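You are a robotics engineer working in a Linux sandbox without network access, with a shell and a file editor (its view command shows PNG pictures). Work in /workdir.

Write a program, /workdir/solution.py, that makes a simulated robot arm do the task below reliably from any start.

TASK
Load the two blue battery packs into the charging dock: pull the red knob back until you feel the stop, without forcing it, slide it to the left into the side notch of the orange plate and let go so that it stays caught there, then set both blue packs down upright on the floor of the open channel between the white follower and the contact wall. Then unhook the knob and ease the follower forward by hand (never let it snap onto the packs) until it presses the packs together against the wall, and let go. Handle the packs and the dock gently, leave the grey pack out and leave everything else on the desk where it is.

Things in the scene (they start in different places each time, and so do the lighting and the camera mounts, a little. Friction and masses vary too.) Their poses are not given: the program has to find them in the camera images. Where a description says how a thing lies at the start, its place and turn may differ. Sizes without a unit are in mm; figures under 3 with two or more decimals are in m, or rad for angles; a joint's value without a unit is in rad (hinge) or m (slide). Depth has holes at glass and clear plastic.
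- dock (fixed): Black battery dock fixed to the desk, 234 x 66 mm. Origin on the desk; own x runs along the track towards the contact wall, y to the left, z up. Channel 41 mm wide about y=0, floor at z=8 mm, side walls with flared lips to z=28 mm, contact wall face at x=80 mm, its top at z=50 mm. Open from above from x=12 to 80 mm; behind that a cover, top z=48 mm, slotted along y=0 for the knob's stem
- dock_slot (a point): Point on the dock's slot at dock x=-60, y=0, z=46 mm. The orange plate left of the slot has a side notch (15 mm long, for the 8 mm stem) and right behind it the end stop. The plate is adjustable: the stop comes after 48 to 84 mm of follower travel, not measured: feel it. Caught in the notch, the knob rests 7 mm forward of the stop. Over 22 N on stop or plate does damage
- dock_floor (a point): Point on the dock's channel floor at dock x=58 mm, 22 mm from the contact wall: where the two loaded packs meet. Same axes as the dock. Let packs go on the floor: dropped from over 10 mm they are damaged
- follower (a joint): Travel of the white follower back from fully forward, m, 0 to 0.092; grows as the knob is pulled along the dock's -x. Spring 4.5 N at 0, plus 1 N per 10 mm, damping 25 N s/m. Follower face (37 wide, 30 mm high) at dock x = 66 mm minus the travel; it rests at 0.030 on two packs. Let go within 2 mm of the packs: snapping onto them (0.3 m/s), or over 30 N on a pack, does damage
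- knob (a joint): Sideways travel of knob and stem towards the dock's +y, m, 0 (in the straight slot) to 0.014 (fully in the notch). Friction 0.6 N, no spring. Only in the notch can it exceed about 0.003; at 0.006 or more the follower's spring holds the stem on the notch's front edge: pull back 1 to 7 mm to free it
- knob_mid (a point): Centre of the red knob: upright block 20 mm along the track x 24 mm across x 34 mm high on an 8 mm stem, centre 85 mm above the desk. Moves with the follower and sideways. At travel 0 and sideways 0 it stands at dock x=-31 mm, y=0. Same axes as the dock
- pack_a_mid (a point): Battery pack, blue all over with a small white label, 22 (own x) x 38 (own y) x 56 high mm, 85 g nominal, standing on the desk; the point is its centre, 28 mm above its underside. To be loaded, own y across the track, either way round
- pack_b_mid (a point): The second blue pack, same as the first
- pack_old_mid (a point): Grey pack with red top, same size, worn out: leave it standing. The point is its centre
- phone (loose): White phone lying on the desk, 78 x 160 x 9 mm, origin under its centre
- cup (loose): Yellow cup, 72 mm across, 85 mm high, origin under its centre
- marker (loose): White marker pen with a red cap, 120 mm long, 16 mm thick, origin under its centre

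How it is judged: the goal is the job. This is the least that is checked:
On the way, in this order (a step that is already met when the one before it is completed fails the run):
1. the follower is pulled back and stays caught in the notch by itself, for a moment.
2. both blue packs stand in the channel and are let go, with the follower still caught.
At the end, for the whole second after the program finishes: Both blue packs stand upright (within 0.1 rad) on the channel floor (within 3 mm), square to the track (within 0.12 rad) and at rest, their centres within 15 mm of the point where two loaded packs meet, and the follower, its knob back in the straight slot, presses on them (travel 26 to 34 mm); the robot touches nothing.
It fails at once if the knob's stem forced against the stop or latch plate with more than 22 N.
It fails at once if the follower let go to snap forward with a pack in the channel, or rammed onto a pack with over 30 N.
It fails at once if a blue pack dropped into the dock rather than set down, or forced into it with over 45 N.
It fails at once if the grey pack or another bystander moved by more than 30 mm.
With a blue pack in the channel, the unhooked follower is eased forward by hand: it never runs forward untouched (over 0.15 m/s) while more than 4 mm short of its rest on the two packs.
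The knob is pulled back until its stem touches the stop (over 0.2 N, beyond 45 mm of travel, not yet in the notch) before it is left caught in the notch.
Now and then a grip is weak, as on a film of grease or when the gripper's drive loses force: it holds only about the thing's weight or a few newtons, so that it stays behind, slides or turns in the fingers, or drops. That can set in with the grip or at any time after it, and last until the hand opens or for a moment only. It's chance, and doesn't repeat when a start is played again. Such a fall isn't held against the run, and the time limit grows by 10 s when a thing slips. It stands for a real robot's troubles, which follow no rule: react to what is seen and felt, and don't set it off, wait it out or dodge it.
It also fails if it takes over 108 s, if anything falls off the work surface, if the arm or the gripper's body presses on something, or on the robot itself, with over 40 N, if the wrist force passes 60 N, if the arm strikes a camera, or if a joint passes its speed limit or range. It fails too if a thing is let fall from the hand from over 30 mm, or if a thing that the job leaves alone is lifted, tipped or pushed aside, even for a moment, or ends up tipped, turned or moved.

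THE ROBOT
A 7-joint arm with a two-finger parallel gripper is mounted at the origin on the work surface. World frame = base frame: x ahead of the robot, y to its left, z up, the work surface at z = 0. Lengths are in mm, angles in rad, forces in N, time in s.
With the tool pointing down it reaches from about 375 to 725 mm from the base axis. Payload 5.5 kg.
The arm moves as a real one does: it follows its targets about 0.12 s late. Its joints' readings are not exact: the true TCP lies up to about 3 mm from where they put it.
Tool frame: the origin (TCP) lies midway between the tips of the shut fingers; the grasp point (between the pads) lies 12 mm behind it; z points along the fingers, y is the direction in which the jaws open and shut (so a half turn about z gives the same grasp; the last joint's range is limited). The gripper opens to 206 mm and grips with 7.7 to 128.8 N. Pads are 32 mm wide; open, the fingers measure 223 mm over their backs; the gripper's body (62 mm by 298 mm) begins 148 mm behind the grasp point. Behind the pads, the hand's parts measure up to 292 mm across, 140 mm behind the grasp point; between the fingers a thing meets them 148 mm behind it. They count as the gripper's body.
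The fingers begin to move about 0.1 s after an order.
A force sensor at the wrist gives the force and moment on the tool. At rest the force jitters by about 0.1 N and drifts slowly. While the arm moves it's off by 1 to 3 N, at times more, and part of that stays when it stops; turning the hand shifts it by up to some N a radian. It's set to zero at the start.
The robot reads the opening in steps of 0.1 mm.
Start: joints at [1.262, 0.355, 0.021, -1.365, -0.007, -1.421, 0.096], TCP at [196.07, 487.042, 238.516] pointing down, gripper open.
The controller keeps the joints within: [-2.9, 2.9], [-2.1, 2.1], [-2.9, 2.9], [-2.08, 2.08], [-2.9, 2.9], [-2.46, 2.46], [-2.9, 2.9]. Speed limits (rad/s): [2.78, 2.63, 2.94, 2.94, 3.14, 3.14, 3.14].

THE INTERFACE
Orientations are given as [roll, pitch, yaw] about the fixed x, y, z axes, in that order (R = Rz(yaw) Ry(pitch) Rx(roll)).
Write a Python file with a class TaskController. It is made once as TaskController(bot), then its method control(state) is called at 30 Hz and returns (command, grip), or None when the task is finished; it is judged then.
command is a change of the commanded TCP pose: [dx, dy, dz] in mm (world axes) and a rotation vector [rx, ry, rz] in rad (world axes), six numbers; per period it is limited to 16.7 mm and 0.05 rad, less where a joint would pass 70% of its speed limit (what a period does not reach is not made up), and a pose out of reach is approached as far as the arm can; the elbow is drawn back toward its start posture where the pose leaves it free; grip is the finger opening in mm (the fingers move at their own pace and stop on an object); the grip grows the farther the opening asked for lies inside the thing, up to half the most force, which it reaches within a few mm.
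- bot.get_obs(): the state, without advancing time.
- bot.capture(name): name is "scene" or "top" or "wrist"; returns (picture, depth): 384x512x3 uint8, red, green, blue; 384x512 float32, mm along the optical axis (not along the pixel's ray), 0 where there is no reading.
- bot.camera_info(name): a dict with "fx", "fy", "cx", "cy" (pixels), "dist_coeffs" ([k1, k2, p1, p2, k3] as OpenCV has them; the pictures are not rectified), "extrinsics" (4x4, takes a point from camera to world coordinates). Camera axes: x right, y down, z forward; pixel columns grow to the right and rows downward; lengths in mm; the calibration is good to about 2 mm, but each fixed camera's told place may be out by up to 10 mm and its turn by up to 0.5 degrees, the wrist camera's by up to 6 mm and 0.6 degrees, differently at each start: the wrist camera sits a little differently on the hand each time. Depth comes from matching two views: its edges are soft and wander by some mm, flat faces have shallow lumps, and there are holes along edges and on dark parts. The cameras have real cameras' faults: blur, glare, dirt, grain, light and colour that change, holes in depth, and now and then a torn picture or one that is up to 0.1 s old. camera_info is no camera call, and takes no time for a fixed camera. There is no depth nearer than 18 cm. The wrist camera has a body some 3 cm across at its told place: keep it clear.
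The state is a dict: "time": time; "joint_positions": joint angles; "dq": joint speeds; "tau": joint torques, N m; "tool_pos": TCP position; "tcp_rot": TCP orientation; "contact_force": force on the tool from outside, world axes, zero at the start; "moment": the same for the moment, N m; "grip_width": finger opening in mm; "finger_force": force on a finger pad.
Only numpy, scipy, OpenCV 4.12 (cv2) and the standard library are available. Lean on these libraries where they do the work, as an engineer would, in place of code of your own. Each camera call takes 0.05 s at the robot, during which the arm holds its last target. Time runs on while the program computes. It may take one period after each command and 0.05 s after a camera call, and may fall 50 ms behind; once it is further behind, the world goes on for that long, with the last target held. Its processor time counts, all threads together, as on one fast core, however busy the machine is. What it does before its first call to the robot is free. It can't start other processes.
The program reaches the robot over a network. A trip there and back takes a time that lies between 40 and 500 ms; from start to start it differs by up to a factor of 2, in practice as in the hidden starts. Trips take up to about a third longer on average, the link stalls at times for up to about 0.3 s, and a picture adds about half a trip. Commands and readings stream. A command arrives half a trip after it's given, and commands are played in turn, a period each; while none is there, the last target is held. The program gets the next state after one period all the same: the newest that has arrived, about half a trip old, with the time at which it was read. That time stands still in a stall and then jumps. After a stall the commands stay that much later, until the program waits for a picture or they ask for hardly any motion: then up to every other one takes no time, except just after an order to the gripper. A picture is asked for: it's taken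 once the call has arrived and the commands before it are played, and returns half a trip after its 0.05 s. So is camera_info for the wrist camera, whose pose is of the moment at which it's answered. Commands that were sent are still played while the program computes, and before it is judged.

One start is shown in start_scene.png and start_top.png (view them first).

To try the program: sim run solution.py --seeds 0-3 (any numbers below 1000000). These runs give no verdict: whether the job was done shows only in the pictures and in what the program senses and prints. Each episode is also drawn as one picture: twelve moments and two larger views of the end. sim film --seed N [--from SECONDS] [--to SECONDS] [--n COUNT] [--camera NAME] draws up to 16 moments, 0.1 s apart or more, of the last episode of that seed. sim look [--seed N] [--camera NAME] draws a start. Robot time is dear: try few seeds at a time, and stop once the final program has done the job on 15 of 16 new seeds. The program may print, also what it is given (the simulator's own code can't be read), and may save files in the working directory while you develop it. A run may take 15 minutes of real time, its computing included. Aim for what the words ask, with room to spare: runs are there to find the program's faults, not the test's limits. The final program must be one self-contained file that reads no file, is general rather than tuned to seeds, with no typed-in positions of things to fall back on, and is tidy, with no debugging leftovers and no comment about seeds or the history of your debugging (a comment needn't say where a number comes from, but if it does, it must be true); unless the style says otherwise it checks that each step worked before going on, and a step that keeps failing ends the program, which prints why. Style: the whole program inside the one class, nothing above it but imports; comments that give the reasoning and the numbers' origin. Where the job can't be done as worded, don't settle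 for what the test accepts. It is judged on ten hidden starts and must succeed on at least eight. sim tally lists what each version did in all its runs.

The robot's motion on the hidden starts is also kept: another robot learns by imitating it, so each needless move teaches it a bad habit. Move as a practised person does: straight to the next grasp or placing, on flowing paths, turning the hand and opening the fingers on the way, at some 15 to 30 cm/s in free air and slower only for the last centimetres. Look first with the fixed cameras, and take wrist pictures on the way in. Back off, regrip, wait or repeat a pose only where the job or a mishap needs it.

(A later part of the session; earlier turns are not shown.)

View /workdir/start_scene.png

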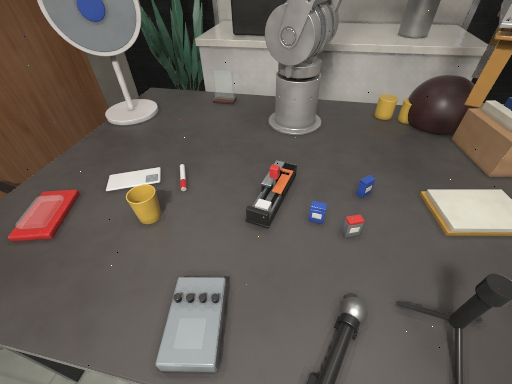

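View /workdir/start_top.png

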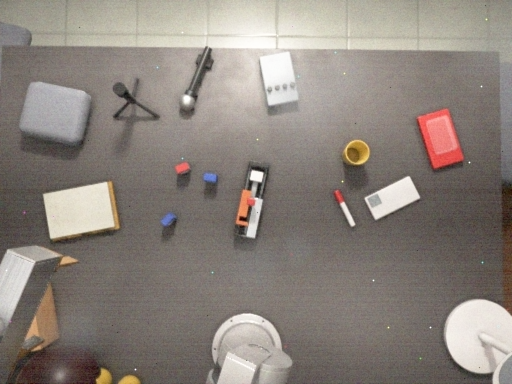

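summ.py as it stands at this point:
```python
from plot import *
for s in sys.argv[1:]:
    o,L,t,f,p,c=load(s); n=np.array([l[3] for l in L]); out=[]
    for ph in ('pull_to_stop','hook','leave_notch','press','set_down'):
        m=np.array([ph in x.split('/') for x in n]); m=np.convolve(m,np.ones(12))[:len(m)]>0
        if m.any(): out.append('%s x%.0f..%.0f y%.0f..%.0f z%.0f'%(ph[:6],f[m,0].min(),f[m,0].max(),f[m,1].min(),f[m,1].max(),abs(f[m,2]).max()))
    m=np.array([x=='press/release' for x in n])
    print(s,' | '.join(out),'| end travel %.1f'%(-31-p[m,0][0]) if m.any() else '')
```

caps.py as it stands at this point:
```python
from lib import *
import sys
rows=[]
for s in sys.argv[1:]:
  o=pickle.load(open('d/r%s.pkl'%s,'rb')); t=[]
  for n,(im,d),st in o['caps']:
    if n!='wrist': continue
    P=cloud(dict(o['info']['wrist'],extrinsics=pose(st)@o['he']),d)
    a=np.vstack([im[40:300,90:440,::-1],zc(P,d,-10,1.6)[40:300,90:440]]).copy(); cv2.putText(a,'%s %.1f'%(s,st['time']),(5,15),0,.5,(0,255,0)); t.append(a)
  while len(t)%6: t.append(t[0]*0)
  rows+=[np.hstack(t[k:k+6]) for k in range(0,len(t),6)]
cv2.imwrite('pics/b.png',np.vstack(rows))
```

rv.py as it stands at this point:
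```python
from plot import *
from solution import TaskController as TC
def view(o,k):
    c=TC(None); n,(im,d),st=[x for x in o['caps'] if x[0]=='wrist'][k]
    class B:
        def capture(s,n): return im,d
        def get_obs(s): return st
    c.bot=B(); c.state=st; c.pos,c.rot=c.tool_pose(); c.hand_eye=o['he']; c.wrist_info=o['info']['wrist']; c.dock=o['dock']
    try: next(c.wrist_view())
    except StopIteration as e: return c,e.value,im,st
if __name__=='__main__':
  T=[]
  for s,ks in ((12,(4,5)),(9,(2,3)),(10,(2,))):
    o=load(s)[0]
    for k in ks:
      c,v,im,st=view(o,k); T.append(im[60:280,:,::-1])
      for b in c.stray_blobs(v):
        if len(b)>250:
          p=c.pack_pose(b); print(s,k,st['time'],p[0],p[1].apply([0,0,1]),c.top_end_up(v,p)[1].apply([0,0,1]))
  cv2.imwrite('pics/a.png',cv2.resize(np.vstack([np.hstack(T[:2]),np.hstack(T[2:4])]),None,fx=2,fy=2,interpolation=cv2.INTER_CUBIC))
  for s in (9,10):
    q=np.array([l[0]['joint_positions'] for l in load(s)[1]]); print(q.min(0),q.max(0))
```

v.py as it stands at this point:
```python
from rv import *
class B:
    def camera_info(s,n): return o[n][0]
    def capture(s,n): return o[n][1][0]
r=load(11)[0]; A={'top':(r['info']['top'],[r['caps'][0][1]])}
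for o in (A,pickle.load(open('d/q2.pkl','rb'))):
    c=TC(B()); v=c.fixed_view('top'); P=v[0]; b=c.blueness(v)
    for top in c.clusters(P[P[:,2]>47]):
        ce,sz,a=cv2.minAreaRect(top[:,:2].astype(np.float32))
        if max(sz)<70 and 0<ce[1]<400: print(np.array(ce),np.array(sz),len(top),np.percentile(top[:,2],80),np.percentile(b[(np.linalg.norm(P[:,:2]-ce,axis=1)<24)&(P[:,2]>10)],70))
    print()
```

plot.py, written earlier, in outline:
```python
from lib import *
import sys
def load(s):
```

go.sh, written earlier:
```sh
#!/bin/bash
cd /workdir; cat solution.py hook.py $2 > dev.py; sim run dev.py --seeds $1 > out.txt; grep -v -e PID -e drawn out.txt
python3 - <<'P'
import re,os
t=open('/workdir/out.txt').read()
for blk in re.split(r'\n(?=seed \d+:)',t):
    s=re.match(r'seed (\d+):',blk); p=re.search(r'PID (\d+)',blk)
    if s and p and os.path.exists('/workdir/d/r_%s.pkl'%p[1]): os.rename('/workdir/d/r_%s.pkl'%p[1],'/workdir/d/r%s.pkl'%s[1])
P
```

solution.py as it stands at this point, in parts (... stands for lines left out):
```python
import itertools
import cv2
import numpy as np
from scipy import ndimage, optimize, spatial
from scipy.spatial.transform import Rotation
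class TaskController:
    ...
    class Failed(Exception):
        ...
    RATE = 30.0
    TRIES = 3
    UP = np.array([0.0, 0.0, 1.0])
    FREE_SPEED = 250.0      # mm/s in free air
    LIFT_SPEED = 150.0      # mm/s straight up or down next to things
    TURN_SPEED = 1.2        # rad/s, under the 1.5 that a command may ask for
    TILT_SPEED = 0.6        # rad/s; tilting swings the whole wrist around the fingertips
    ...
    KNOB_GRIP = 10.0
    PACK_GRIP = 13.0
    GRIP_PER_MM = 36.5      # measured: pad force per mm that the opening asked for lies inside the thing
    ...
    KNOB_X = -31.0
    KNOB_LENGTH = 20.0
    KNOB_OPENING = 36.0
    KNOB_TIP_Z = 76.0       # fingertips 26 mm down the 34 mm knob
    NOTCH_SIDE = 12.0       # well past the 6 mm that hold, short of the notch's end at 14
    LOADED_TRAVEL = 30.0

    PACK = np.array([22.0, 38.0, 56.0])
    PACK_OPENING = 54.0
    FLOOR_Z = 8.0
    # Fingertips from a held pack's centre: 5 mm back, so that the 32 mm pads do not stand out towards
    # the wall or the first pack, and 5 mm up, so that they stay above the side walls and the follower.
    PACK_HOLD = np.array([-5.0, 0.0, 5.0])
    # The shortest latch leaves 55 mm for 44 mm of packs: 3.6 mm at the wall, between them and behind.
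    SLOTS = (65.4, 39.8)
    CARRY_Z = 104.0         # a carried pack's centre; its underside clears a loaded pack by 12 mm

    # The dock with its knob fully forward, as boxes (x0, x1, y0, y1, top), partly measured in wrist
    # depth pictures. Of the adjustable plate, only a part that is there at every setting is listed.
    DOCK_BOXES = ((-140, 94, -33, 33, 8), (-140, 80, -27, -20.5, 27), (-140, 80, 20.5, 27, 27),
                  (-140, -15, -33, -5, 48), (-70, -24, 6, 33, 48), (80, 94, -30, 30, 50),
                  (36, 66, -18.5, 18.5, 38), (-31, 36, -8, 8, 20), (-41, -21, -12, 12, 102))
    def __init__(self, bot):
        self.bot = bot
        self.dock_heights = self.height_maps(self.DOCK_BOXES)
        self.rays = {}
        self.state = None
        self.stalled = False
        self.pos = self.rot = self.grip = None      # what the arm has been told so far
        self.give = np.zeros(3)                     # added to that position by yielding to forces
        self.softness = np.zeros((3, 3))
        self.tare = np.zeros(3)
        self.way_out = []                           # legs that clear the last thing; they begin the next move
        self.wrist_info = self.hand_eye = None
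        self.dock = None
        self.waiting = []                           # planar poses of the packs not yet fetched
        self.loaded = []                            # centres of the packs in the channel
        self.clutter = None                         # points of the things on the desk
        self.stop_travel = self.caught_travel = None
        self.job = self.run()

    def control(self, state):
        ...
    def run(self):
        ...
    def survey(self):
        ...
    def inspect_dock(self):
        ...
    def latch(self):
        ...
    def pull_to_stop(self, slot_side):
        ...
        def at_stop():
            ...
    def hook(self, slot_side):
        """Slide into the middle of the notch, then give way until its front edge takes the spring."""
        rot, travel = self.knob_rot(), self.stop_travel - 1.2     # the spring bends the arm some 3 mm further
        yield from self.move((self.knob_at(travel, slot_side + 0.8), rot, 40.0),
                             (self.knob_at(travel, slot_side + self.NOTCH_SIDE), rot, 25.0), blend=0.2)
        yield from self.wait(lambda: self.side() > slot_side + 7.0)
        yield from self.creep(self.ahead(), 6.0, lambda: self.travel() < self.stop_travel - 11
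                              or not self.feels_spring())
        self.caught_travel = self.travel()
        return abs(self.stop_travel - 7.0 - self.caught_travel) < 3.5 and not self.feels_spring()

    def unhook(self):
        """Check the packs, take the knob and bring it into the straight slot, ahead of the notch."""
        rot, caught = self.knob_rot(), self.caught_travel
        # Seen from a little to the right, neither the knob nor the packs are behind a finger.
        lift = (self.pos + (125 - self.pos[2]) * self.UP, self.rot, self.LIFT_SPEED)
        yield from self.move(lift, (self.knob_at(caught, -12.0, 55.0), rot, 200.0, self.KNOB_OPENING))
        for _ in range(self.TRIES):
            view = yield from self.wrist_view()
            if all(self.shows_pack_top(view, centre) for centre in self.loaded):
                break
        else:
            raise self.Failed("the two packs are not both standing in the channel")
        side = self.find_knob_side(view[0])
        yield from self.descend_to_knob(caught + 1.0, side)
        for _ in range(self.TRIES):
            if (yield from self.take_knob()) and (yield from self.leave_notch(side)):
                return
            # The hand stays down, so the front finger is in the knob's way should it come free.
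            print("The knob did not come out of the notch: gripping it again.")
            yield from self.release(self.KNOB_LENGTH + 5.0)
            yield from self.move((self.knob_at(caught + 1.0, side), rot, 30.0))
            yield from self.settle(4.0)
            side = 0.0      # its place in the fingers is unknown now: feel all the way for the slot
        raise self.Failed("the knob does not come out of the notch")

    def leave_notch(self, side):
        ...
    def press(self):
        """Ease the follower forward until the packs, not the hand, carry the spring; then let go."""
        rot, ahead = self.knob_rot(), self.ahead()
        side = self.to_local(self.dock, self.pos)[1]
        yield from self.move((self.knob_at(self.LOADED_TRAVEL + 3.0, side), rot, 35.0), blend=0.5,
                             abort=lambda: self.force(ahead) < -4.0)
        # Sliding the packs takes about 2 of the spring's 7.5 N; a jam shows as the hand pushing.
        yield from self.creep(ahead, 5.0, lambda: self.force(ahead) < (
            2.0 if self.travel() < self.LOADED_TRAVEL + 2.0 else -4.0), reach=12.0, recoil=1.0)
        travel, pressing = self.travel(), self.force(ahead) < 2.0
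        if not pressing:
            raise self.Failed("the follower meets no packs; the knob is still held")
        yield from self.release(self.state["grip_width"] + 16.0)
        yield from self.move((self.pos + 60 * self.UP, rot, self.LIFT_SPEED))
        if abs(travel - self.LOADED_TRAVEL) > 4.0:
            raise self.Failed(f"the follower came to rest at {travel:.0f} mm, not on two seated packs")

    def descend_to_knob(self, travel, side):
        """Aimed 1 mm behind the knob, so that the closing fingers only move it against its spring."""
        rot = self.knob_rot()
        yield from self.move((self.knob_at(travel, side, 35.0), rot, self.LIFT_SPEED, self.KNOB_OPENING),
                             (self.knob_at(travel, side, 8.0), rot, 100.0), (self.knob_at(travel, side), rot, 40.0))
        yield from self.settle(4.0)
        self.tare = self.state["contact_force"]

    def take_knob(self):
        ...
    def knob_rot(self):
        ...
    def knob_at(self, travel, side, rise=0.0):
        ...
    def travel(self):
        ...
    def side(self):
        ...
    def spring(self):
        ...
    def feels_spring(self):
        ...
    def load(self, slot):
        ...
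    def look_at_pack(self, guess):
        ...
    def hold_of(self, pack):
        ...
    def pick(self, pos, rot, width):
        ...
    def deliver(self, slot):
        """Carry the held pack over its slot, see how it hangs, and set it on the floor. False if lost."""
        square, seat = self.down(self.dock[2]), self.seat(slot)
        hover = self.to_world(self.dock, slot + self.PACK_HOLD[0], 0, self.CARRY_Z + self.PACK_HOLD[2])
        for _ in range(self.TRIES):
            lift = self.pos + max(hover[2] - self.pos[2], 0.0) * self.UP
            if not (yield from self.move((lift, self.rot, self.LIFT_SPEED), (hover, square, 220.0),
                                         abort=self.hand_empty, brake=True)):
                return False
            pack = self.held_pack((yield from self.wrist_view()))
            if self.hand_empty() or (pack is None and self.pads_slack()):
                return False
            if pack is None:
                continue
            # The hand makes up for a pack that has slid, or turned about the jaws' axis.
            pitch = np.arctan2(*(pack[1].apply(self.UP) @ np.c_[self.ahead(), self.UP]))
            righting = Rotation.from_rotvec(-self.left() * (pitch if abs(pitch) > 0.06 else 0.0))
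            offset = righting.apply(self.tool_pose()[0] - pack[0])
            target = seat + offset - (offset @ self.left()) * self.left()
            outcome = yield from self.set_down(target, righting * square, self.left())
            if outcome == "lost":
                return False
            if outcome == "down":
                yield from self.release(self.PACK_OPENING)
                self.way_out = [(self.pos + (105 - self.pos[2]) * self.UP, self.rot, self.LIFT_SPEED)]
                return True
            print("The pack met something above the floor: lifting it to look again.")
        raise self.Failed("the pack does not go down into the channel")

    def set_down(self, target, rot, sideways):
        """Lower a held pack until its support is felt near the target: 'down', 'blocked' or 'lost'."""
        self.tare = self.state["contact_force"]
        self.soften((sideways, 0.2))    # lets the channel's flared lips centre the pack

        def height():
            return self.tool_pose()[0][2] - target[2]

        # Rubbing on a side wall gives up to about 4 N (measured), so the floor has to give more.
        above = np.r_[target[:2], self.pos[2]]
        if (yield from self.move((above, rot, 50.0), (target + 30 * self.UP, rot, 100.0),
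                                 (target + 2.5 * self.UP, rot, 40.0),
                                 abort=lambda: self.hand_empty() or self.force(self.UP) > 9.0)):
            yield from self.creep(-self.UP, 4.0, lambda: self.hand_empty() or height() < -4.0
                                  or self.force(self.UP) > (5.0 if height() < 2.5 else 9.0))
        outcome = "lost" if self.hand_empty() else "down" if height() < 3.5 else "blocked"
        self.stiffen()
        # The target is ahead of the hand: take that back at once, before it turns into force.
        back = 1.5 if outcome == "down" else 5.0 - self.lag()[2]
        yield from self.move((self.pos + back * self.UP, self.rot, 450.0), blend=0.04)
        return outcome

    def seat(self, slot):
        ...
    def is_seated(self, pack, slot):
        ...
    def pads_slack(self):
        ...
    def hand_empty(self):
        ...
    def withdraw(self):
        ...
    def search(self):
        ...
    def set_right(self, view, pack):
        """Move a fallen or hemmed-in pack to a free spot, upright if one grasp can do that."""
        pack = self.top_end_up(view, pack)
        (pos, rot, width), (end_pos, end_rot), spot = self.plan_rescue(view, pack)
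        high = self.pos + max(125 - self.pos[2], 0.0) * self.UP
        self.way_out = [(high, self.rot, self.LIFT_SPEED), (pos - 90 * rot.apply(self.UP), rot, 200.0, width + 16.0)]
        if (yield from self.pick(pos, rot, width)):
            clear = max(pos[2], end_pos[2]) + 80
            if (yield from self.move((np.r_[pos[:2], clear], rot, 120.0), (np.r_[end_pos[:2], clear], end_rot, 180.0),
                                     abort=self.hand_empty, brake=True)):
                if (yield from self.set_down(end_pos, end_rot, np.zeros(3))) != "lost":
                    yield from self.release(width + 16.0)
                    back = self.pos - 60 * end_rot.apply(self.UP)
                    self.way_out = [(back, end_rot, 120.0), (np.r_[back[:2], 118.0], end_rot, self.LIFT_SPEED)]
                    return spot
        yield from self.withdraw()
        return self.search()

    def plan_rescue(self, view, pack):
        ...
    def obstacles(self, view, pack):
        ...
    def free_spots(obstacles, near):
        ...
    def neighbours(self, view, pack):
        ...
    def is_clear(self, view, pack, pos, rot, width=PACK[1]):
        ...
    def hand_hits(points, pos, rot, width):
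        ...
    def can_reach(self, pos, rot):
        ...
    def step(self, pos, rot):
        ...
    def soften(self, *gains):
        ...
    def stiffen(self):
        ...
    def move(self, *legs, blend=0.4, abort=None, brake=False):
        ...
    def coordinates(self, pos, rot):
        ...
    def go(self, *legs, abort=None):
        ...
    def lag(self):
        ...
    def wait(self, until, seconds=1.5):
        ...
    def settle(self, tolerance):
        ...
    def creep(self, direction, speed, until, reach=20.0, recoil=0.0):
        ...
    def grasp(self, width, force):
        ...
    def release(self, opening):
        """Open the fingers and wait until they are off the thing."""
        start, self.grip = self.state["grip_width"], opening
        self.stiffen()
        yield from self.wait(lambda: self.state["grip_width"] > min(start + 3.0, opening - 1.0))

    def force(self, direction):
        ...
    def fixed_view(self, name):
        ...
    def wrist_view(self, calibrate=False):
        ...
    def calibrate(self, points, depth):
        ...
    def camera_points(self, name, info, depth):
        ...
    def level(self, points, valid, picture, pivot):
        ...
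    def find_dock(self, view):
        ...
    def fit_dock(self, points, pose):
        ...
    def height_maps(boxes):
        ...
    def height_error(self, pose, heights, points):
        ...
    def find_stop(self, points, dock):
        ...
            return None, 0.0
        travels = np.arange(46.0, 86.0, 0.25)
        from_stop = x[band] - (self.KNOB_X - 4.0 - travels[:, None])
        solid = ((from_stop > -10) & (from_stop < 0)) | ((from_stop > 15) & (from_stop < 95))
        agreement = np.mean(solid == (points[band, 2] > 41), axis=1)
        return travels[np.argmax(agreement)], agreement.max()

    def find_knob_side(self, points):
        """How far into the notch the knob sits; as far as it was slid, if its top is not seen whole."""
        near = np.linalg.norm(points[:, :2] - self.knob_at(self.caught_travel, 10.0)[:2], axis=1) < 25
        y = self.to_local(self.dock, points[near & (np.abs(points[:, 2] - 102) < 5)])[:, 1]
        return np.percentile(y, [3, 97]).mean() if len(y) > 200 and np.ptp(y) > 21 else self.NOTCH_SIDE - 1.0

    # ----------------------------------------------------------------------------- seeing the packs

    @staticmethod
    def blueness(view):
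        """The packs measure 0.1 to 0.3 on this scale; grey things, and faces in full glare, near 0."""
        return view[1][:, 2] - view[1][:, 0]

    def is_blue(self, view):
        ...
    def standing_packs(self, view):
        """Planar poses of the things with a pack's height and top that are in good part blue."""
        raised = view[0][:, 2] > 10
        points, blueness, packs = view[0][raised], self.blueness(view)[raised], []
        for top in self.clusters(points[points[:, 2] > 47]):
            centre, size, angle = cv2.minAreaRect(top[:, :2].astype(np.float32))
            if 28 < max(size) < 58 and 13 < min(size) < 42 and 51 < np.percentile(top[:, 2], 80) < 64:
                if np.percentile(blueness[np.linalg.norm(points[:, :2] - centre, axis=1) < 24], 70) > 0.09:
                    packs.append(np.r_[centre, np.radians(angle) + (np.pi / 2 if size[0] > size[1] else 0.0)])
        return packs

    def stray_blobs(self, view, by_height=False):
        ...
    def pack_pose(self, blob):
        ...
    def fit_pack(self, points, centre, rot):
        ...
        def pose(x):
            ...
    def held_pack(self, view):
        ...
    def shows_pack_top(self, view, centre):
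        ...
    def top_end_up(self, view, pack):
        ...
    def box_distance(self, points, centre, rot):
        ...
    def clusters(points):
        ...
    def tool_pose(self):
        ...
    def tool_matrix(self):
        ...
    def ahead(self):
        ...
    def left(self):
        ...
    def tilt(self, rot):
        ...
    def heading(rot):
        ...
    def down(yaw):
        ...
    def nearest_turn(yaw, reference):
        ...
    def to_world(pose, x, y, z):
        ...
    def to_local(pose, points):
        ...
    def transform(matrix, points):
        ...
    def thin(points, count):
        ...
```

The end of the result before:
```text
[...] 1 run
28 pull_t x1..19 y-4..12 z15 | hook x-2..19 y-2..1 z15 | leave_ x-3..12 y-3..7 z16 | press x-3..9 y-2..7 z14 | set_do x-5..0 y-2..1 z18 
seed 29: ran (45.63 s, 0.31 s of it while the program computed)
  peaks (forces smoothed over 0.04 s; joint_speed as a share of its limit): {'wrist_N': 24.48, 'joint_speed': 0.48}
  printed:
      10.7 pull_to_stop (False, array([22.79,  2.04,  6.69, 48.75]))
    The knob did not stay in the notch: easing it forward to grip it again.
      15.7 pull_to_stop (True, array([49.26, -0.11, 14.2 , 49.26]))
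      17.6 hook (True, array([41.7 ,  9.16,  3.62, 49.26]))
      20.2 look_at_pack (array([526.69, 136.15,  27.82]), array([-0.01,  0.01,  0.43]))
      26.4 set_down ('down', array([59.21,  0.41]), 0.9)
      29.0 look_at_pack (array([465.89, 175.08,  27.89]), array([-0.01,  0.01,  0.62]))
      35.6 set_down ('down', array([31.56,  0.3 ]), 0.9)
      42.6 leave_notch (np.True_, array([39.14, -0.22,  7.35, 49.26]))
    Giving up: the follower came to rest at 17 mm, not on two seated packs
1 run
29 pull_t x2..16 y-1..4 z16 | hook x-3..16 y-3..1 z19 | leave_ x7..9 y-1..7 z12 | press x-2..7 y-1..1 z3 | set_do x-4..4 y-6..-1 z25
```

```bash
cd /workdir; python3 - <<'E'
s=open('solution.py').read()
def rep(a,b,new):
    global s
    i=s.index(a); j=s.index(b,i); s=s[:i]+new+s[j:]
def sub(a,b):
    global s
    assert a in s,a
    s=s.replace(a,b)
sub("28 < max(size) < 58 and 13 < min(size) < 42","26 < max(size) < 58 and 10 < min(size) < 42")
sub("70) > 0.09","70) > 0.06")
rep("    def find_knob_side","    # ----------------------------------------------------------------------------- seeing the packs","")
sub("        self.stop_travel = self.caught_travel = None\n","        self.stop_travel = self.caught_travel = None\n        self.caught_side = self.notch_depth = None  # where the hand left the knob, and how far in\n")
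sub("        self.caught_travel = self.travel()\n","        self.caught_travel, self.caught_side = self.travel(), self.side()\n        self.notch_depth = self.caught_side - slot_side\n")
rep("        rot, caught = self.knob_rot(), self.caught_travel\n","    def press",'''        rot, travel, side = self.knob_rot(), self.caught_travel + 1.0, self.caught_side
        lift = (self.pos + max(122 - self.pos[2], 0.0) * self.UP, self.rot, self.LIFT_SPEED)
        yield from self.move(lift, (self.knob_at(travel, side, 46.0), rot, 200.0, self.KNOB_OPENING))
        for _ in range(self.TRIES):
            view = yield from self.wrist_view()
            if all(self.shows_pack_top(view, centre) for centre in self.loaded):
                break
        else:
            raise self.Failed("the two packs are not both standing in the channel")
        yield from self.descend_to_knob(travel, side)
        known_way = self.notch_depth - 0.5
        for _ in range(self.TRIES):
            if (yield from self.take_knob()) and (yield from self.leave_notch(known_way)):
                return
            # The hand stays down, so the front finger is in the knob's way should it come free.
            print("The knob did not come out of the notch: gripping it again.")
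            yield from self.release(self.KNOB_LENGTH + 5.0)
            yield from self.move((self.knob_at(travel, side), rot, 30.0))
            yield from self.settle(4.0)
            known_way = 0.0     # it may have slid in the fingers: feel all the way for the slot
        raise self.Failed("the knob does not come out of the notch")

    def leave_notch(self, known_way):
        """Pull off the notch's edge, slide right until the slot's side is felt, and try going forward."""
        rot, caught, left = self.knob_rot(), self.caught_travel, self.left()
        start = self.side()
        # Under load the hand stays some 3 mm short of its target: this frees the stem by about 2 mm.
        yield from self.move((self.knob_at(caught + 5.5, start), rot, 20.0),
                             (self.knob_at(caught + 5.5, start - known_way), rot, 25.0), blend=0.2)
        yield from self.creep(-left, 6.0, lambda: self.force(left) > 3.5, reach=17.0 - known_way, recoil=1.8)
        yield from self.creep(self.ahead(), 6.0, lambda: self.travel() < caught - 2.5 or not self.feels_spring())
        return self.travel() < caught - 2.0 and self.feels_spring()

''')
rep("        travel, pressing =","    def descend_to_knob",'''        if self.force(ahead) > 2.0:
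            raise self.Failed("the follower meets no packs; the knob is still held")
        # In a gaping grip the knob has left the front finger and lies anywhere up to the rear one.
        least = self.travel()
        most = least + self.state["grip_width"] - self.KNOB_LENGTH
        yield from self.release(self.state["grip_width"] + 16.0)
        yield from self.move((self.pos + 60 * self.UP, rot, self.LIFT_SPEED))
        if least > self.LOADED_TRAVEL + 4.0 or most < self.LOADED_TRAVEL - 4.0:
            raise self.Failed(f"the follower came to rest at {least:.0f} mm, not on two seated packs")

''')
open('solution.py','w').write(s)
E
cat >> hook.py <<'E'
_hp=TaskController.held_pack
def _h(s,v):
    p=_hp(s,v); print('  held',None if p is None else (s.to_local(s.dock,p[0])[0]-s.to_local(s.dock,s.state['tool_pos'])[0]).round(1), None if p is None else ((p[0][2]-s.state['tool_pos'][2]).round(1),round(float(s.tilt(p[1])),2))); return p
TaskController.held_pack=_h
E
./go.sh 30-39 | grep -v -e look_at -e peaks -e printed; python3 summ.py $(seq 30 39)
```

```text
seed 30: ran (41.24 s, 0.24 s of it while the program computed)
      8.3 pull_to_stop (True, array([62.74,  1.4 , 15.72, 62.74]))
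      10.0 hook (True, array([55.17, 12.05,  4.19, 62.74]))
      held 6.2 (np.float64(-3.2), 0.01)
      20.0 set_down ('down', array([59.3,  0.2]), 0.4)
      held 5.9 (np.float64(-4.2), 0.01)
      30.1 set_down ('down', array([33.97,  0.25]), 0.7)
      36.8 leave_notch (np.True_, array([52.57,  1.57,  9.29, 62.74]))
    Done: both packs are loaded and pressed against the wall.
seed 31: ran (43.13 s, 0.33 s of it while the program computed)
      9.5 pull_to_stop (True, array([83.58,  1.52, 18.05, 83.58]))
      11.3 hook (True, array([75.94, 12.14,  5.38, 83.58]))
      held 6.0 (np.float64(-3.1), 0.01)
      21.7 set_down ('down', array([59.75,  0.34]), 0.1)
      held 6.9 (np.float64(-4.3), 0.01)
      31.5 set_down ('down', array([32.97,  0.4 ]), 0.5)
      38.2 leave_notch (np.True_, array([73.13,  1.97, 10.99, 83.58]))
    Done: both packs are loaded and pressed against the wall.
seed 32: ran (42.85 s, 0.13 s of it while the program computed)
      8.7 pull_to_stop (True, array([78.16,  1.28, 17.08, 78.16]))
      10.4 hook (True, array([70.56, 13.44,  5.36, 78.16]))
      held 5.7 (np.float64(-2.5), 0.01)
      19.5 set_down ('down', array([59.68,  0.44]), 0.7)
      held 5.0 (np.float64(-5.4), 0.01)
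      30.3 set_down ('down', array([35.22,  0.32]), 0.1)
      37.9 leave_notch (np.True_, array([67.84,  1.86, 11.14, 78.16]))
    Done: both packs are loaded and pressed against the wall.
seed 33: ran (43.37 s, 0.27 s of it while the program computed)
      8.8 pull_to_stop (True, array([55.68,  2.52, 14.84, 55.68]))
      10.6 hook (True, array([48.12, 13.23,  3.46, 55.68]))
      held 6.3 (np.float64(-3.3), 0.01)
      20.9 set_down ('down', array([59.33,  0.48]), -0.0)
      held 7.0 (np.float64(-4.8), 0.01)
      31.8 set_down ('down', array([32.59,  0.23]), -0.1)
      39.0 leave_notch (np.True_, array([45.51,  1.62,  8.65, 55.68]))
    Done: both packs are loaded and pressed against the wall.
seed 34: ran (28.02 s, 0.26 s of it while the program computed)
      9.4 pull_to_stop (True, array([67.24,  2.4 , 16.28, 67.24]))
      11.3 hook (True, array([59.68, 11.79,  4.83, 67.24]))
      held 5.7 (np.float64(-5.3), 0.01)
      21.1 set_down ('blocked', array([60.39,  0.75]), 11.5)
    The pack met something above the floor: lifting it to look again.
      held 5.8 (np.float64(-4.1), 0.01)
      23.8 set_down ('blocked', array([60.54,  0.57]), 12.1)
    The pack met something above the floor: lifting it to look again.
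      held 5.5 (np.float64(-3.4), 0.01)
      26.5 set_down ('blocked', array([60.61,  0.82]), 11.5)
    The pack met something above the floor: lifting it to look again.
    Giving up: the pack does not go down into the channel
seed 35: ran (45.11 s, 0.24 s of it while the program computed)
      9.7 pull_to_stop (True, array([77.08,  2.58, 16.95, 77.08]))
      12.0 hook (True, array([69.41, 10.05,  4.79, 77.08]))
      held 6.2 (np.float64(-3.7), 0.02)
      23.3 set_down ('down', array([59.71,  0.34]), -0.8)
      held 7.2 (np.float64(-4.9), 0.01)
      33.0 set_down ('down', array([33.08,  0.34]), -0.3)
      39.9 leave_notch (np.True_, array([66.75,  1.37, 10.4 , 77.08]))
    Done: both packs are loaded and pressed against the wall.
seed 36: ran (40.41 s, 0.22 s of it while the program computed)
      8.5 pull_to_stop (True, array([57.42,  2.21, 15.23, 57.42]))
      10.3 hook (True, array([49.81, 13.49,  2.76, 57.42]))
      held 5.9 (np.float64(-3.1), 0.01)
      19.6 set_down ('down', array([59.31,  0.34]), 0.4)
      held 4.5 (np.float64(-5.8), 0.01)
      29.7 set_down ('down', array([35.38, -0.22]), -0.5)
      36.5 leave_notch (np.True_, array([47.03,  1.83,  8.38, 57.42]))
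    Done: both packs are loaded and pressed against the wall.
seed 37: ran (43.08 s, 0.2 s of it while the program computed)
      8.9 pull_to_stop (True, array([55.84,  1.75, 14.79, 55.84]))
      11.0 hook (True, array([48.19, 11.23,  3.91, 55.84]))
      held 5.4 (np.float64(-3.9), 0.01)
      21.7 set_down ('down', array([60.26,  0.16]), -0.4)
      held 3.3 (np.float64(-4.5), 0.02)
      32.9 set_down ('down', array([36.99,  0.18]), 0.4)
      39.6 leave_notch (np.True_, array([45.6 ,  2.39,  7.59, 55.84]))
    Done: both packs are loaded and pressed against the wall.
seed 38: ran (44.75 s, 0.23 s of it while the program computed)
      8.8 pull_to_stop (True, array([64.44,  1.53, 15.76, 64.44]))
      11.2 hook (True, array([56.69, 11.87,  4.72, 64.44]))
      held 6.7 (np.float64(-3.6), 0.02)
      21.9 set_down ('down', array([59.02,  0.28]), -0.3)
      held 6.3 (np.float64(-5.2), 0.01)
      33.5 set_down ('down', array([33.87,  0.22]), -0.4)
      40.3 leave_notch (np.True_, array([54.17,  1.76,  9.23, 64.44]))
    Done: both packs are loaded and pressed against the wall.
seed 39: ran (44.83 s, 0.29 s of it while the program computed)
      9.6 pull_to_stop (True, array([82.57,  2.59, 17.72, 82.57]))
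      11.3 hook (True, array([74.99, 12.08,  5.76, 82.57]))
      held 5.4 (np.float64(-4.2), 0.01)
      21.2 set_down ('down', array([59.79,  0.22]), 1.1)
      held 5.7 (np.float64(-5.0), 0.01)
      33.0 set_down ('down', array([34.36,  0.36]), 0.1)
      39.8 leave_notch (np.True_, array([72.31,  1.44, 10.69, 82.57]))
    Done: both packs are loaded and pressed against the wall.
10 run
30 pull_t x-0..17 y-4..4 z15 | hook x-1..17 y-4..0 z19 | leave_ x8..10 y-1..7 z13 | press x-2..9 y-1..12 z5 | set_do x-3..2 y-1..3 z22 
31 pull_t x-0..21 y-2..4 z16 | hook x-0..21 y-4..0 z19 | leave_ x9..13 y-1..6 z16 | press x-2..11 y-4..3 z4 | set_do x-4..1 y-3..1 z18 
32 pull_t x1..20 y-2..6 z15 | hook x0..20 y-5..4 z19 | leave_ x10..13 y-1..9 z16 | press x-3..11 y-1..2 z7 | set_do x-5..2 y-1..3 z20 
33 pull_t x3..17 y-4..4 z11 | hook x-2..17 y-3..0 z20 | leave_ x8..11 y-1..9 z14 | press x-4..8 y-1..1 z5 | set_do x-5..2 y-1..3 z27 
34 pull_t x2..20 y-7..4 z10 | hook x0..20 y-2..2 z16 | set_do x-2..4 y-0..10 z20 
35 pull_t x5..19 y-13..4 z13 | hook x-6..19 y-9..3 z21 | leave_ x8..13 y-1..13 z18 | press x-6..11 y-2..12 z7 | set_do x-5..0 y-0..6 z28 
36 pull_t x1..18 y-3..4 z12 | hook x-0..18 y-3..2 z18 | leave_ x9..11 y-1..8 z15 | press x-2..9 y-0..3 z9 | set_do x-5..1 y-0..3 z19 
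37 pull_t x-1..16 y-12..2 z17 | hook x-2..16 y-2..3 z21 | leave_ x7..11 y-2..10 z11 | press x-1..8 y-2..5 z9 | set_do x-1..3 y1..5 z16 
38 pull_t x4..17 y-13..2 z16 | hook x-8..17 y-1..2 z21 | leave_ x8..11 y-1..12 z13 | press x-6..9 y-3..12 z6 | set_do x-3..1 y-2..4 z18 
39 pull_t x4..20 y-1..2 z17 | hook x-1..20 y-1..1 z18 | leave_ x9..13 y-1..12 z19 | press x-4..11 y-1..9 z4 | set_do x-3..3 y-1..3 z20
```

```bash
cd /workdir; python3 plot.py 34 20.3 21.7 1; python3 caps.py 34; cat > v.py <<'E'
from rv import *
def wall(c,v):
    pts=v[0]; lx,ly=c.to_local(c.dock,pts).T
    P=pts[(lx>78)&(lx<105)&(abs(ly)<42)&(pts[:,2]<55)].astype(float)
    from scipy.optimize import least_squares
    x=np.zeros(2)
    for h in c.dock_heights: x=least_squares(lambda x:c.height_error(np.r_[c.to_world(c.dock,*x,0)[:2],c.dock[2]],h,P),x,loss='soft_l1',f_scale=4).x
    return x
for s in list(range(20,28))+list(range(30,40)):
    o,L,t,f,p,cc=load(s); out=[]
    for k in (2,4):
        c,v,im,st=view(o,k); 
        if st['finger_force']<5: continue
        i=np.searchsorted(t,st['time']); m=(t>st['time'])&(t<st['time']+3.5)&(p[:,2]<62)&np.array(['set_down' in l[3] for l in L])&(p[:,2]>44)
        d=(f[m]-f[i]); out.append('%s y %.1f Fy %.0f..%.0f Fz %.0f'%(wall(c,v),p[m,1].mean(),d[:,1].min(),d[:,1].max(),d[:,2].max()))
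    print(s,out)
E
python3 v.py
```

View /workdir/pics/b.png

```text
20.30 [59.7 -0.0 73.8] [ 61.3   0.4 105.5] F [ 0.5  0.3 -0.5] g 37.6 w 37.9 ff 12.9 load/deliver/g/set_down/move
20.33 [59.7 -0.0 71.5] [ 61.7   0.4 104.0] F [0.3 0.4 0.4] g 37.6 w 37.9 ff 12.9 load/deliver/g/set_down/move
20.37 [59.7 -0.0 69.6] [ 61.8   0.3 102.0] F [0.8 0.3 0.7] g 37.6 w 37.9 ff 12.9 load/deliver/g/set_down/move
20.40 [59.7 -0.0 67.9] [61.8  0.2 99.3] F [0.6 0.4 0.5] g 37.6 w 37.9 ff 12.9 load/deliver/g/set_down/move
20.43 [59.7 -0.0 66.3] [61.6  0.2 96.1] F [ 0.2  1.3 -0.0] g 37.6 w 37.9 ff 12.9 load/deliver/g/set_down/move
20.47 [59.7 -0.0 64.9] [61.2  0.1 92.5] F [0.3 0.3 0.1] g 37.6 w 37.9 ff 12.9 load/deliver/g/set_down/move
20.50 [59.7 -0.0 63.6] [60.6  0.2 88.6] F [-0.5  0.2 -0.9] g 37.6 w 37.9 ff 12.9 load/deliver/g/set_down/move
20.53 [59.7 -0.0 62.3] [60.1  0.2 84.6] F [-0.4  0.1 -1.3] g 37.6 w 37.9 ff 12.9 load/deliver/g/set_down/move
20.57 [59.7 -0.0 60.9] [59.6  0.3 80.8] F [-0.1  0.7 -1.5] g 37.6 w 37.9 ff 12.9 load/deliver/g/set_down/move
20.59 [59.7 -0.0 59.6] [59.2  0.4 78.1] F [ 0.3  0.7 -2.0] g 37.6 w 37.9 ff 12.9 load/deliver/g/set_down/move
20.63 [59.7 -0.0 58.3] [58.8  0.5 74.1] F [ 0.3  0.2 -1.5] g 37.6 w 37.9 ff 12.9 load/deliver/g/set_down/move
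20.67 [59.7 -0.0 56.9] [58.6  0.6 71.4] F [ 0.2  0.4 -1.7] g 37.6 w 37.9 ff 12.9 load/deliver/g/set_down/move
20.70 [59.7 -0.0 55.6] [58.6  0.7 69.1] F [-0.3  0.6 -1.6] g 37.6 w 37.9 ff 12.9 load/deliver/g/set_down/move
20.73 [59.7 -0.0 54.3] [58.7  0.7 67.3] F [ 0.3  0.8 -1.7] g 37.6 w 37.9 ff 12.9 load/deliver/g/set_down/move
20.77 [59.7 -0.0 52.9] [59.0  0.5 65.9] F [ 0.0  0.2 -1.7] g 37.6 w 37.9 ff 12.9 load/deliver/g/set_down/move
20.80 [59.7 -0.0 51.6] [59.3  0.4 64.7] F [ 0.6  0.4 -1.2] g 37.6 w 37.9 ff 12.9 load/deliver/g/set_down/move
20.83 [59.7 -0.0 50.3] [59.7  0.3 63.6] F [ 0.3  0.1 -1.1] g 37.6 w 37.9 ff 12.9 load/deliver/g/set_down/move
20.87 [59.7 -0.0 49.0] [60.0  0.2 62.6] F [ 0.4  0.2 -1.1] g 37.6 w 37.9 ff 12.9 load/deliver/g/set_down/move
20.90 [59.7 -0.0 47.7] [60.3  0.2 61.5] F [ 0.6  0.2 -0.8] g 37.6 w 37.9 ff 12.9 load/deliver/g/set_down/move
20.93 [59.7 -0.0 46.6] [60.5  0.2 60.4] F [ 0.3  0.5 -1.1] g 37.6 w 37.9 ff 12.9 load/deliver/g/set_down/move
20.97 [59.7 -0.0 45.7] [60.6  0.1 59.2] F [ 0.5  0.9 -0.8] g 37.6 w 37.9 ff 12.9 load/deliver/g/set_down/move
21.00 [59.7 -0.0 45.0] [60.6  0.2 57.9] F [ 0.0  0.5 -0.8] g 37.6 w 37.9 ff 12.9 load/deliver/g/set_down/move
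21.03 [59.7 -0.0 44.4] [60.5  0.2 56.5] F [ 0.4  0.7 -0.9] g 37.6 w 37.9 ff 12.9 load/deliver/g/set_down/move
21.07 [59.7 -0.1 59.4] [60.4  0.3 55.1] F [-0.5  6.4 10.1] g 37.6 w 37.9 ff 12.2 load/deliver/g/set_down/move
21.09 [59.7 -0.1 60.1] [60.4  0.5 54.1] F [-1.2  8.7 16.7] g 37.6 w 37.9 ff 12.6 load/deliver/g/set_down/move
21.12 [59.7 -0.1 60.1] [60.4  0.7 52.8] F [-1.0  3.2 -0.7] g 37.6 w 37.9 ff 12.9 load/deliver/move
21.17 [59.7 -0.1 60.4] [60.5  1.0 51.1] F [-0.0  4.8  0.2] g 37.6 w 37.9 ff 12.8 load/deliver/move
21.20 [59.7 -0.1 60.9] [60.4  1.1 49.7] F [ 0.3  2.5 -0.0] g 37.6 w 37.9 ff 13.0 load/deliver/move
21.23 [59.7 -0.1 62.0] [60.2  1.1 48.3] F [0.8 4.7 0.5] g 37.6 w 37.9 ff 12.7 load/deliver/move
21.27 [59.7 -0.1 63.7] [60.0  1.1 47.0] F [0.6 4.4 0.3] g 37.6 w 37.9 ff 12.9 load/deliver/move
21.30 [59.7 -0.1 66.2] [59.7  1.1 46.0] F [ 1.9  4.5 -1.4] g 37.6 w 37.9 ff 12.9 load/deliver/move
21.33 [59.7 -0.1 69.5] [59.3  1.0 45.8] F [ 4.1  3.0 -3.7] g 37.6 w 37.9 ff 12.5 load/deliver/move
21.37 [59.7 -0.1 73.4] [57.8  1.0 46.9] F [ 1.0  2.6 -5.0] g 37.6 w 37.9 ff 12.8 load/deliver/move
21.40 [59.7 -0.1 77.9] [56.1  1.0 49.1] F [-1.1  2.6 -2.8] g 37.6 w 37.9 ff 12.7 load/deliver/move
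21.43 [59.7 -0.1 82.6] [55.6  0.9 51.8] F [-1.8  4.2 -2.2] g 37.6 w 37.9 ff 12.6 load/deliver/move
21.47 [59.7 -0.1 87.5] [56.4  0.7 54.5] F [-1.0  3.6 -1.5] g 37.6 w 37.9 ff 12.9 load/deliver/move
21.50 [59.8 -0.1 92.2] [57.9  0.3 56.9] F [ 0.7  0.5 -0.9] g 37.6 w 37.9 ff 12.8 load/deliver/move
21.53 [59.8 -0.1 96.6] [59.1 -0.2 59.1] F [ 1.3  0.3 -0.7] g 37.6 w 37.9 ff 12.8 load/deliver/move
21.56 [ 59.9  -0.1 100.3] [59.6 -0.5 60.6] F [ 1.2  0.5 -1.2] g 37.6 w 37.9 ff 12.8 load/deliver/move
21.60 [ 60.0  -0.0 103.4] [59.5 -0.6 63.2] F [ 1.3  0.6 -2.1] g 37.6 w 37.9 ff 12.8 load/deliver/move
21.63 [ 60.2  -0.0 105.8] [58.9 -0.4 65.6] F [ 0.9  0.6 -2.2] g 37.6 w 37.9 ff 12.8 load/deliver/move
21.67 [ 60.2  -0.0 107.4] [58.2 -0.2 68.5] F [ 0.2  0.3 -2.4] g 37.6 w 37.9 ff 12.8 load/deliver/move
21.70 [ 60.3  -0.0 108.3] [57.7  0.0 72.2] F [ 0.0  0.7 -3.1] g 37.6 w 37.9 ff 12.8 load/deliver/move
20 ['[-0.29 -0.44] y 0.3 Fy -0..0 Fz 0', '[-0.76  0.11] y 0.4 Fy -1..1 Fz 0']
21 ['[-0.43  0.8 ] y 0.3 Fy -0..0 Fz 1', '[ 0.89 -0.1 ] y 0.4 Fy -1..0 Fz 0']
22 ['[-0.54  1.06] y 0.2 Fy -0..0 Fz 1', '[0.94 0.85] y 0.3 Fy -1..0 Fz 1']
23 ['[0.5  0.52] y 0.3 Fy -0..1 Fz 0', '[0.   0.39] y 0.4 Fy -0..1 Fz 1']
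24 ['[0.63 0.9 ] y -0.1 Fy -0..1 Fz 1', '[-1.06  0.29] y 0.4 Fy 0..1 Fz 1']
25 ['[-0.63  1.6 ] y 0.3 Fy -0..0 Fz 0', '[0.74 1.2 ] y 0.4 Fy -0..1 Fz 1']
26 ['[-0.36 -0.06] y 0.3 Fy -0..0 Fz 0', '[ 0.93 -0.57] y 0.3 Fy -0..1 Fz 1']
27 ['[-0.74  0.13] y 0.4 Fy -1..-0 Fz 0', '[-0.07 -0.87] y 0.5 Fy -0..0 Fz 1']
30 ['[-0.01 -0.14] y 0.3 Fy -2..1 Fz 1', '[-0.53 -0.77] y 0.3 Fy -0..0 Fz 1']
31 ['[ 0.07 -0.56] y 0.4 Fy -0..1 Fz 1', '[-0.72 -1.03] y 0.4 Fy -1..1 Fz 1']
32 ['[0.29 0.5 ] y 0.4 Fy -0..1 Fz 1', '[ 0.78 -0.3 ] y 0.3 Fy -0..0 Fz 1']
33 ['[0.03 1.31] y 0.3 Fy 0..1 Fz 0', '[0.52 1.32] y 0.3 Fy -0..0 Fz 1']
34 ['[0.12 2.47] y 0.2 Fy -0..8 Fz 18', '[0.41 2.59] y 0.2 Fy 0..9 Fz 20']
35 ['[1.08 1.7 ] y 0.3 Fy -1..0 Fz 1', '[-0.12  1.19] y 0.1 Fy -0..0 Fz 1']
36 ['[-0.56 -0.87] y 0.4 Fy -1..-0 Fz 1', '[ 0.51 -0.44] y -0.4 Fy -1..-0 Fz 0']
37 ['[ 0.22 -0.36] y -0.1 Fy -1..-0 Fz 0', '[-1.02 -0.19] y 0.2 Fy -1..0 Fz 1']
38 ['[ 0.48 -0.35] y -0.1 Fy -1..0 Fz 0', '[0.58 0.24] y 0.3 Fy -1..-0 Fz 1']
39 ['[-1.25  1.21] y 0.3 Fy -1..0 Fz 1', '[0.77 1.43] y 0.6 Fy -0..0 Fz 0']
```

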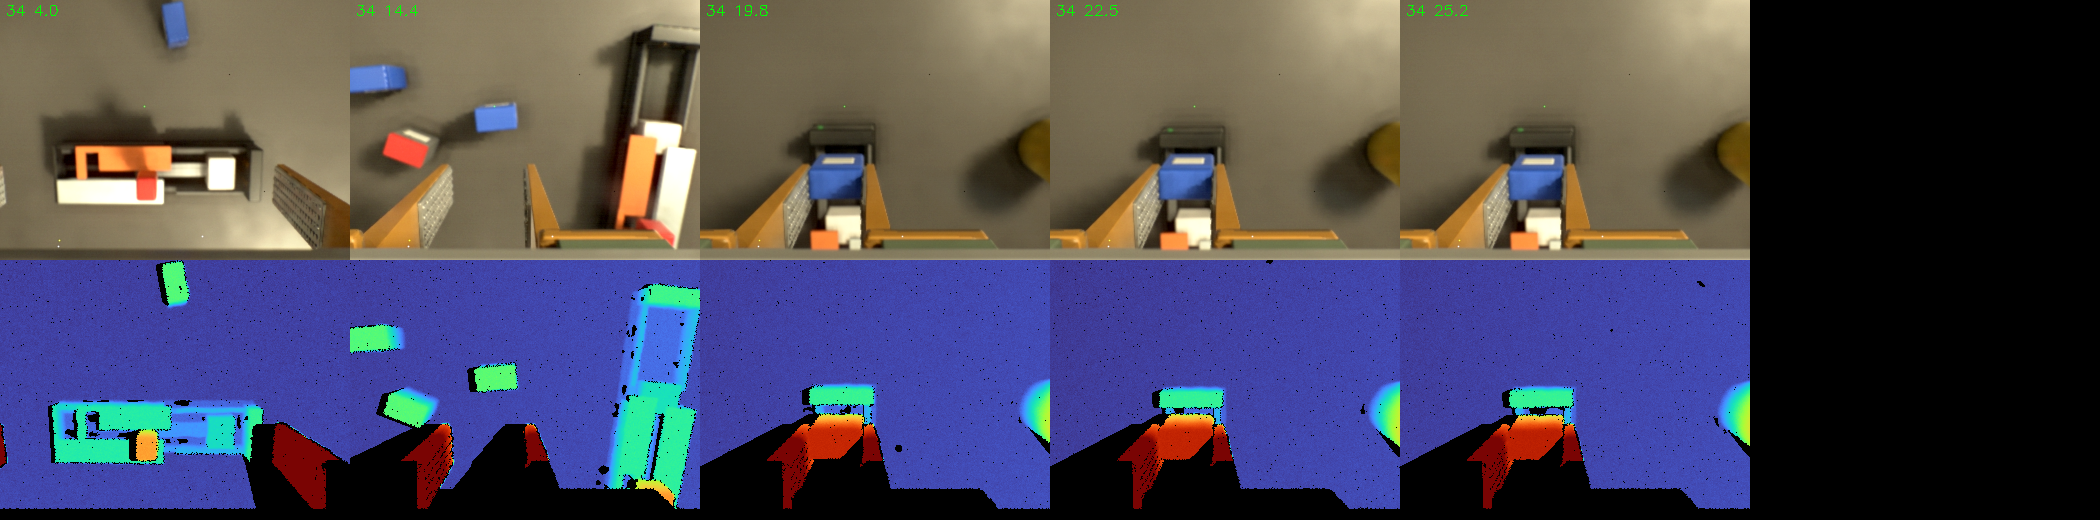

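```bash
cd /workdir; python3 - <<'E'
s=open('solution.py').read()
def rep(a,b,new):
    global s
    i=s.index(a); j=s.index(b,i); s=s[:i]+new+s[j:]
def sub(a,b):
    global s
    assert a in s,a
    s=s.replace(a,b)
sub('''            pack = self.held_pack((yield from self.wrist_view()))
''','''            view = yield from self.wrist_view()
            pack = self.held_pack(view)
''')
sub('''        for _ in range(self.TRIES):
            lift = self.pos + max(hover''','''        nudge = 0.0
        for _ in range(self.TRIES + 1):
            lift = self.pos + max(hover''')
sub('''            target = seat + offset - (offset @ self.left()) * self.left()
            outcome = yield from self.set_down(target, righting * square, self.left())
''','''            side = self.find_channel_side(view[0]) + nudge
            target = seat + offset + (side - offset @ self.left()) * self.left()
            outcome, push = yield from self.set_down(target, righting * square, self.left())
''')
sub('''lifting it to look again.")
''','''lifting it to look again.")
            nudge += np.clip(0.3 * push, -1.2, 1.2)     # a lip pushes towards the channel's middle
''')
sub('''"""Lower a held pack until its support is felt near the target: 'down', 'blocked' or 'lost'."""''','''"""Lower a held pack until its support is felt near the target.
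        Returns 'down', 'blocked' or 'lost', and the sideways force felt at the end."""''')
sub('''        self.stiffen()
        # The target is ahead''','''        push = self.force(sideways)
        self.stiffen()
        # The target is ahead''')
sub("        return outcome\n","        return outcome, push\n")
sub('''np.zeros(3))) != "lost"''','''np.zeros(3)))[0] != "lost"''')
sub('''    # ----------------------------------------------------------------------------- seeing the packs''','''    def find_channel_side(self, points):
        """Dock y of the channel's middle, by the contact wall seen beyond the held pack. The channel
        leaves 1.5 mm a side, and the arm's own error differs by as much from the first look's posture."""
        x, y = self.to_local(self.dock, points).T
        wall = points[(x > 78) & (x < 105) & (np.abs(y) < 42) & (points[:, 2] < 55)].astype(float)
        if np.count_nonzero(wall[:, 2] > 45) < 300:
            return 0.0
        shift = np.zeros(2)
        for heights in self.dock_heights:
            shift = optimize.least_squares(
                lambda s: self.height_error(np.r_[self.to_world(self.dock, *s, 0)[:2], self.dock[2]], heights, wall),
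                shift, loss="soft_l1", f_scale=4.0, ftol=1e-5, max_nfev=20).x
        return np.clip(shift[1], -3.5, 3.5)

    # ----------------------------------------------------------------------------- seeing the packs''')
sub("np.array([-5.0, 0.0, 5.0])","np.array([-4.0, 0.0, 5.0])")
sub('''5 mm back, so that the 32 mm pads do not stand out towards
    # the wall or the first pack,''','''4 mm back, so that the 32 mm pads keep off the wall
    # and the first pack,''')
open('solution.py','w').write(s)
E
cat > v.py <<'E'
from plot import *
from scipy import ndimage as ndi
for s in list(range(20,28))+list(range(30,40)):
    o,L,t,f,p,c=load(s); ff=np.array([l[0]['finger_force'] for l in L]); lab,n=ndi.label(ff>2)
    print(s,[(round(np.abs(f[lab==k,2]).max()),round(np.percentile(ff[lab==k],10))) for k in range(1,n+1) if (lab==k).sum()>10])
E
python3 v.py; ./go.sh 34,35,40,41 | grep -v -e look_at -e printed; python3 summ.py 34 35 40 41
```

```text
20 [(18, 10), (12, 13), (18, 14), (17, 10)]
21 [(16, 10), (18, 13), (18, 13), (15, 10)]
22 [(21, 10), (20, 16), (19, 13), (16, 10)]
23 [(18, 11), (21, 13), (16, 15)]
24 [(19, 10), (19, 13), (19, 13), (15, 10)]
25 [(18, 10), (23, 13), (21, 13), (15, 10)]
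26 [(19, 10), (22, 15), (11, 14), (15, 10)]
27 [(15, 10), (18, 13), (18, 13), (16, 10)]
30 [(19, 10), (22, 13), (21, 13), (13, 10)]
31 [(19, 10), (17, 19), (18, 13), (16, 10)]
32 [(19, 10), (19, 13), (21, 13), (16, 10)]
33 [(20, 11), (16, 13), (27, 19), (14, 10)]
34 [(16, 12), (20, 13)]
35 [(21, 10), (20, 13), (28, 19), (18, 11)]
36 [(18, 10), (19, 13), (17, 13), (15, 10)]
37 [(21, 11), (17, 13), (16, 14), (11, 10)]
38 [(21, 11), (16, 13), (18, 13), (13, 11)]
39 [(18, 10), (20, 14), (18, 13), (19, 10)]
seed 34: ran (44.63 s, 0.3 s of it while the program computed)
  peaks (forces smoothed over 0.04 s; joint_speed as a share of its limit): {'wrist_N': 21.68, 'joint_speed': 0.46}
      9.3 pull_to_stop (True, array([67.27,  2.37, 16.13, 67.27]))
      11.3 hook (True, array([59.64, 11.76,  3.03, 67.27]))
      held 4.8 (np.float64(-5.0), 0.01)
      22.4 set_down (('down', np.float64(1.5085025465736188)), array([60.9 ,  2.66]), -0.5)
      held 3.8 (np.float64(-5.6), 0.01)
      32.7 set_down (('down', np.float64(2.4719380042105565)), array([36.26,  2.14]), -0.5)
      39.7 leave_notch (np.True_, array([57.13,  1.15,  9.52, 67.27]))
    Done: both packs are loaded and pressed against the wall.
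seed 35: ran (45.31 s, 0.23 s of it while the program computed)
  peaks (forces smoothed over 0.04 s; joint_speed as a share of its limit): {'wrist_N': 23.24, 'joint_speed': 0.46}
      9.9 pull_to_stop (True, array([77.16,  2.93, 17.2 , 77.16]))
      12.2 hook (True, array([69.48, 10.47,  5.23, 77.16]))
      held 5.6 (np.float64(-3.5), 0.01)
      23.5 set_down (('down', np.float64(1.5971006940293913)), array([60.19,  1.65]), -0.7)
      held 7.2 (np.float64(-4.6), 0.01)
      33.2 set_down (('down', np.float64(2.4324671948507306)), array([33.24,  1.48]), -0.1)
      40.1 leave_notch (np.True_, array([66.83,  1.51, 10.47, 77.16]))
    Done: both packs are loaded and pressed against the wall.
seed 40: ran (47.05 s, 0.33 s of it while the program computed)
  peaks (forces smoothed over 0.04 s; joint_speed as a share of its limit): {'wrist_N': 21.96, 'joint_speed': 0.55}
      9.3 pull_to_stop (True, array([70.16,  2.9 , 16.6 , 70.16]))
      11.1 hook (True, array([62.59, 12.31,  5.06, 70.16]))
      held 5.0 (np.float64(-3.7), 0.02)
      22.0 set_down (('down', np.float64(0.42875327561161847)), array([60.68,  2.5 ]), 0.0)
      held 7.4 (np.float64(-4.5), 0.01)
      31.3 set_down (('blocked', np.float64(-5.892427439382533)), array([33.36,  2.75]), 12.5)
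    The pack met something above the floor: lifting it to look again.
      held 7.4 (np.float64(-4.5), 0.01)
      35.2 set_down (('down', np.float64(0.296272479714512)), array([32.37,  1.43]), -0.1)
      42.3 leave_notch (np.True_, array([60.03,  1.47,  9.64, 70.16]))
    Done: both packs are loaded and pressed against the wall.
seed 41: ran (42.89 s, 0.26 s of it while the program computed)
  peaks (forces smoothed over 0.04 s; joint_speed as a share of its limit): {'wrist_N': 20.99, 'joint_speed': 0.42}
      9.0 pull_to_stop (True, array([60.74,  1.71, 15.53, 60.74]))
      11.3 hook (True, array([53.08, 11.43,  4.36, 60.74]))
      held 4.8 (np.float64(-2.9), 0.01)
      21.7 set_down (('down', np.float64(-2.220843877684077)), array([60.59,  0.06]), 0.1)
      held 6.8 (np.float64(-4.2), 0.01)
      31.2 set_down (('down', np.float64(1.775448890431684)), array([33.46,  0.3 ]), 0.6)
      38.4 leave_notch (np.True_, array([50.56,  1.82,  9.54, 60.74]))
    Done: both packs are loaded and pressed against the wall.
4 run
34 pull_t x2..20 y-6..4 z10 | hook x-0..20 y-2..1 z17 | leave_ x8..12 y-1..12 z16 | press x-7..10 y-1..14 z8 | set_do x-3..3 y-1..4 z18 
35 pull_t x4..19 y-13..5 z13 | hook x-4..19 y-7..3 z22 | leave_ x8..13 y-0..12 z18 | press x-7..11 y-3..12 z8 | set_do x-4..0 y-0..5 z21 
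40 pull_t x4..19 y-4..6 z13 | hook x0..19 y-4..0 z17 | leave_ x9..12 y-1..10 z18 | press x-4..10 y-1..3 z7 | set_do x-4..3 y-7..2 z20 
41 pull_t x-0..17 y-15..3 z15 | hook x-4..17 y-4..0 z18 | leave_ x7..11 y-2..10 z13 | press x-4..9 y-2..11 z6 | set_do x-4..1 y-3..3 z20
```

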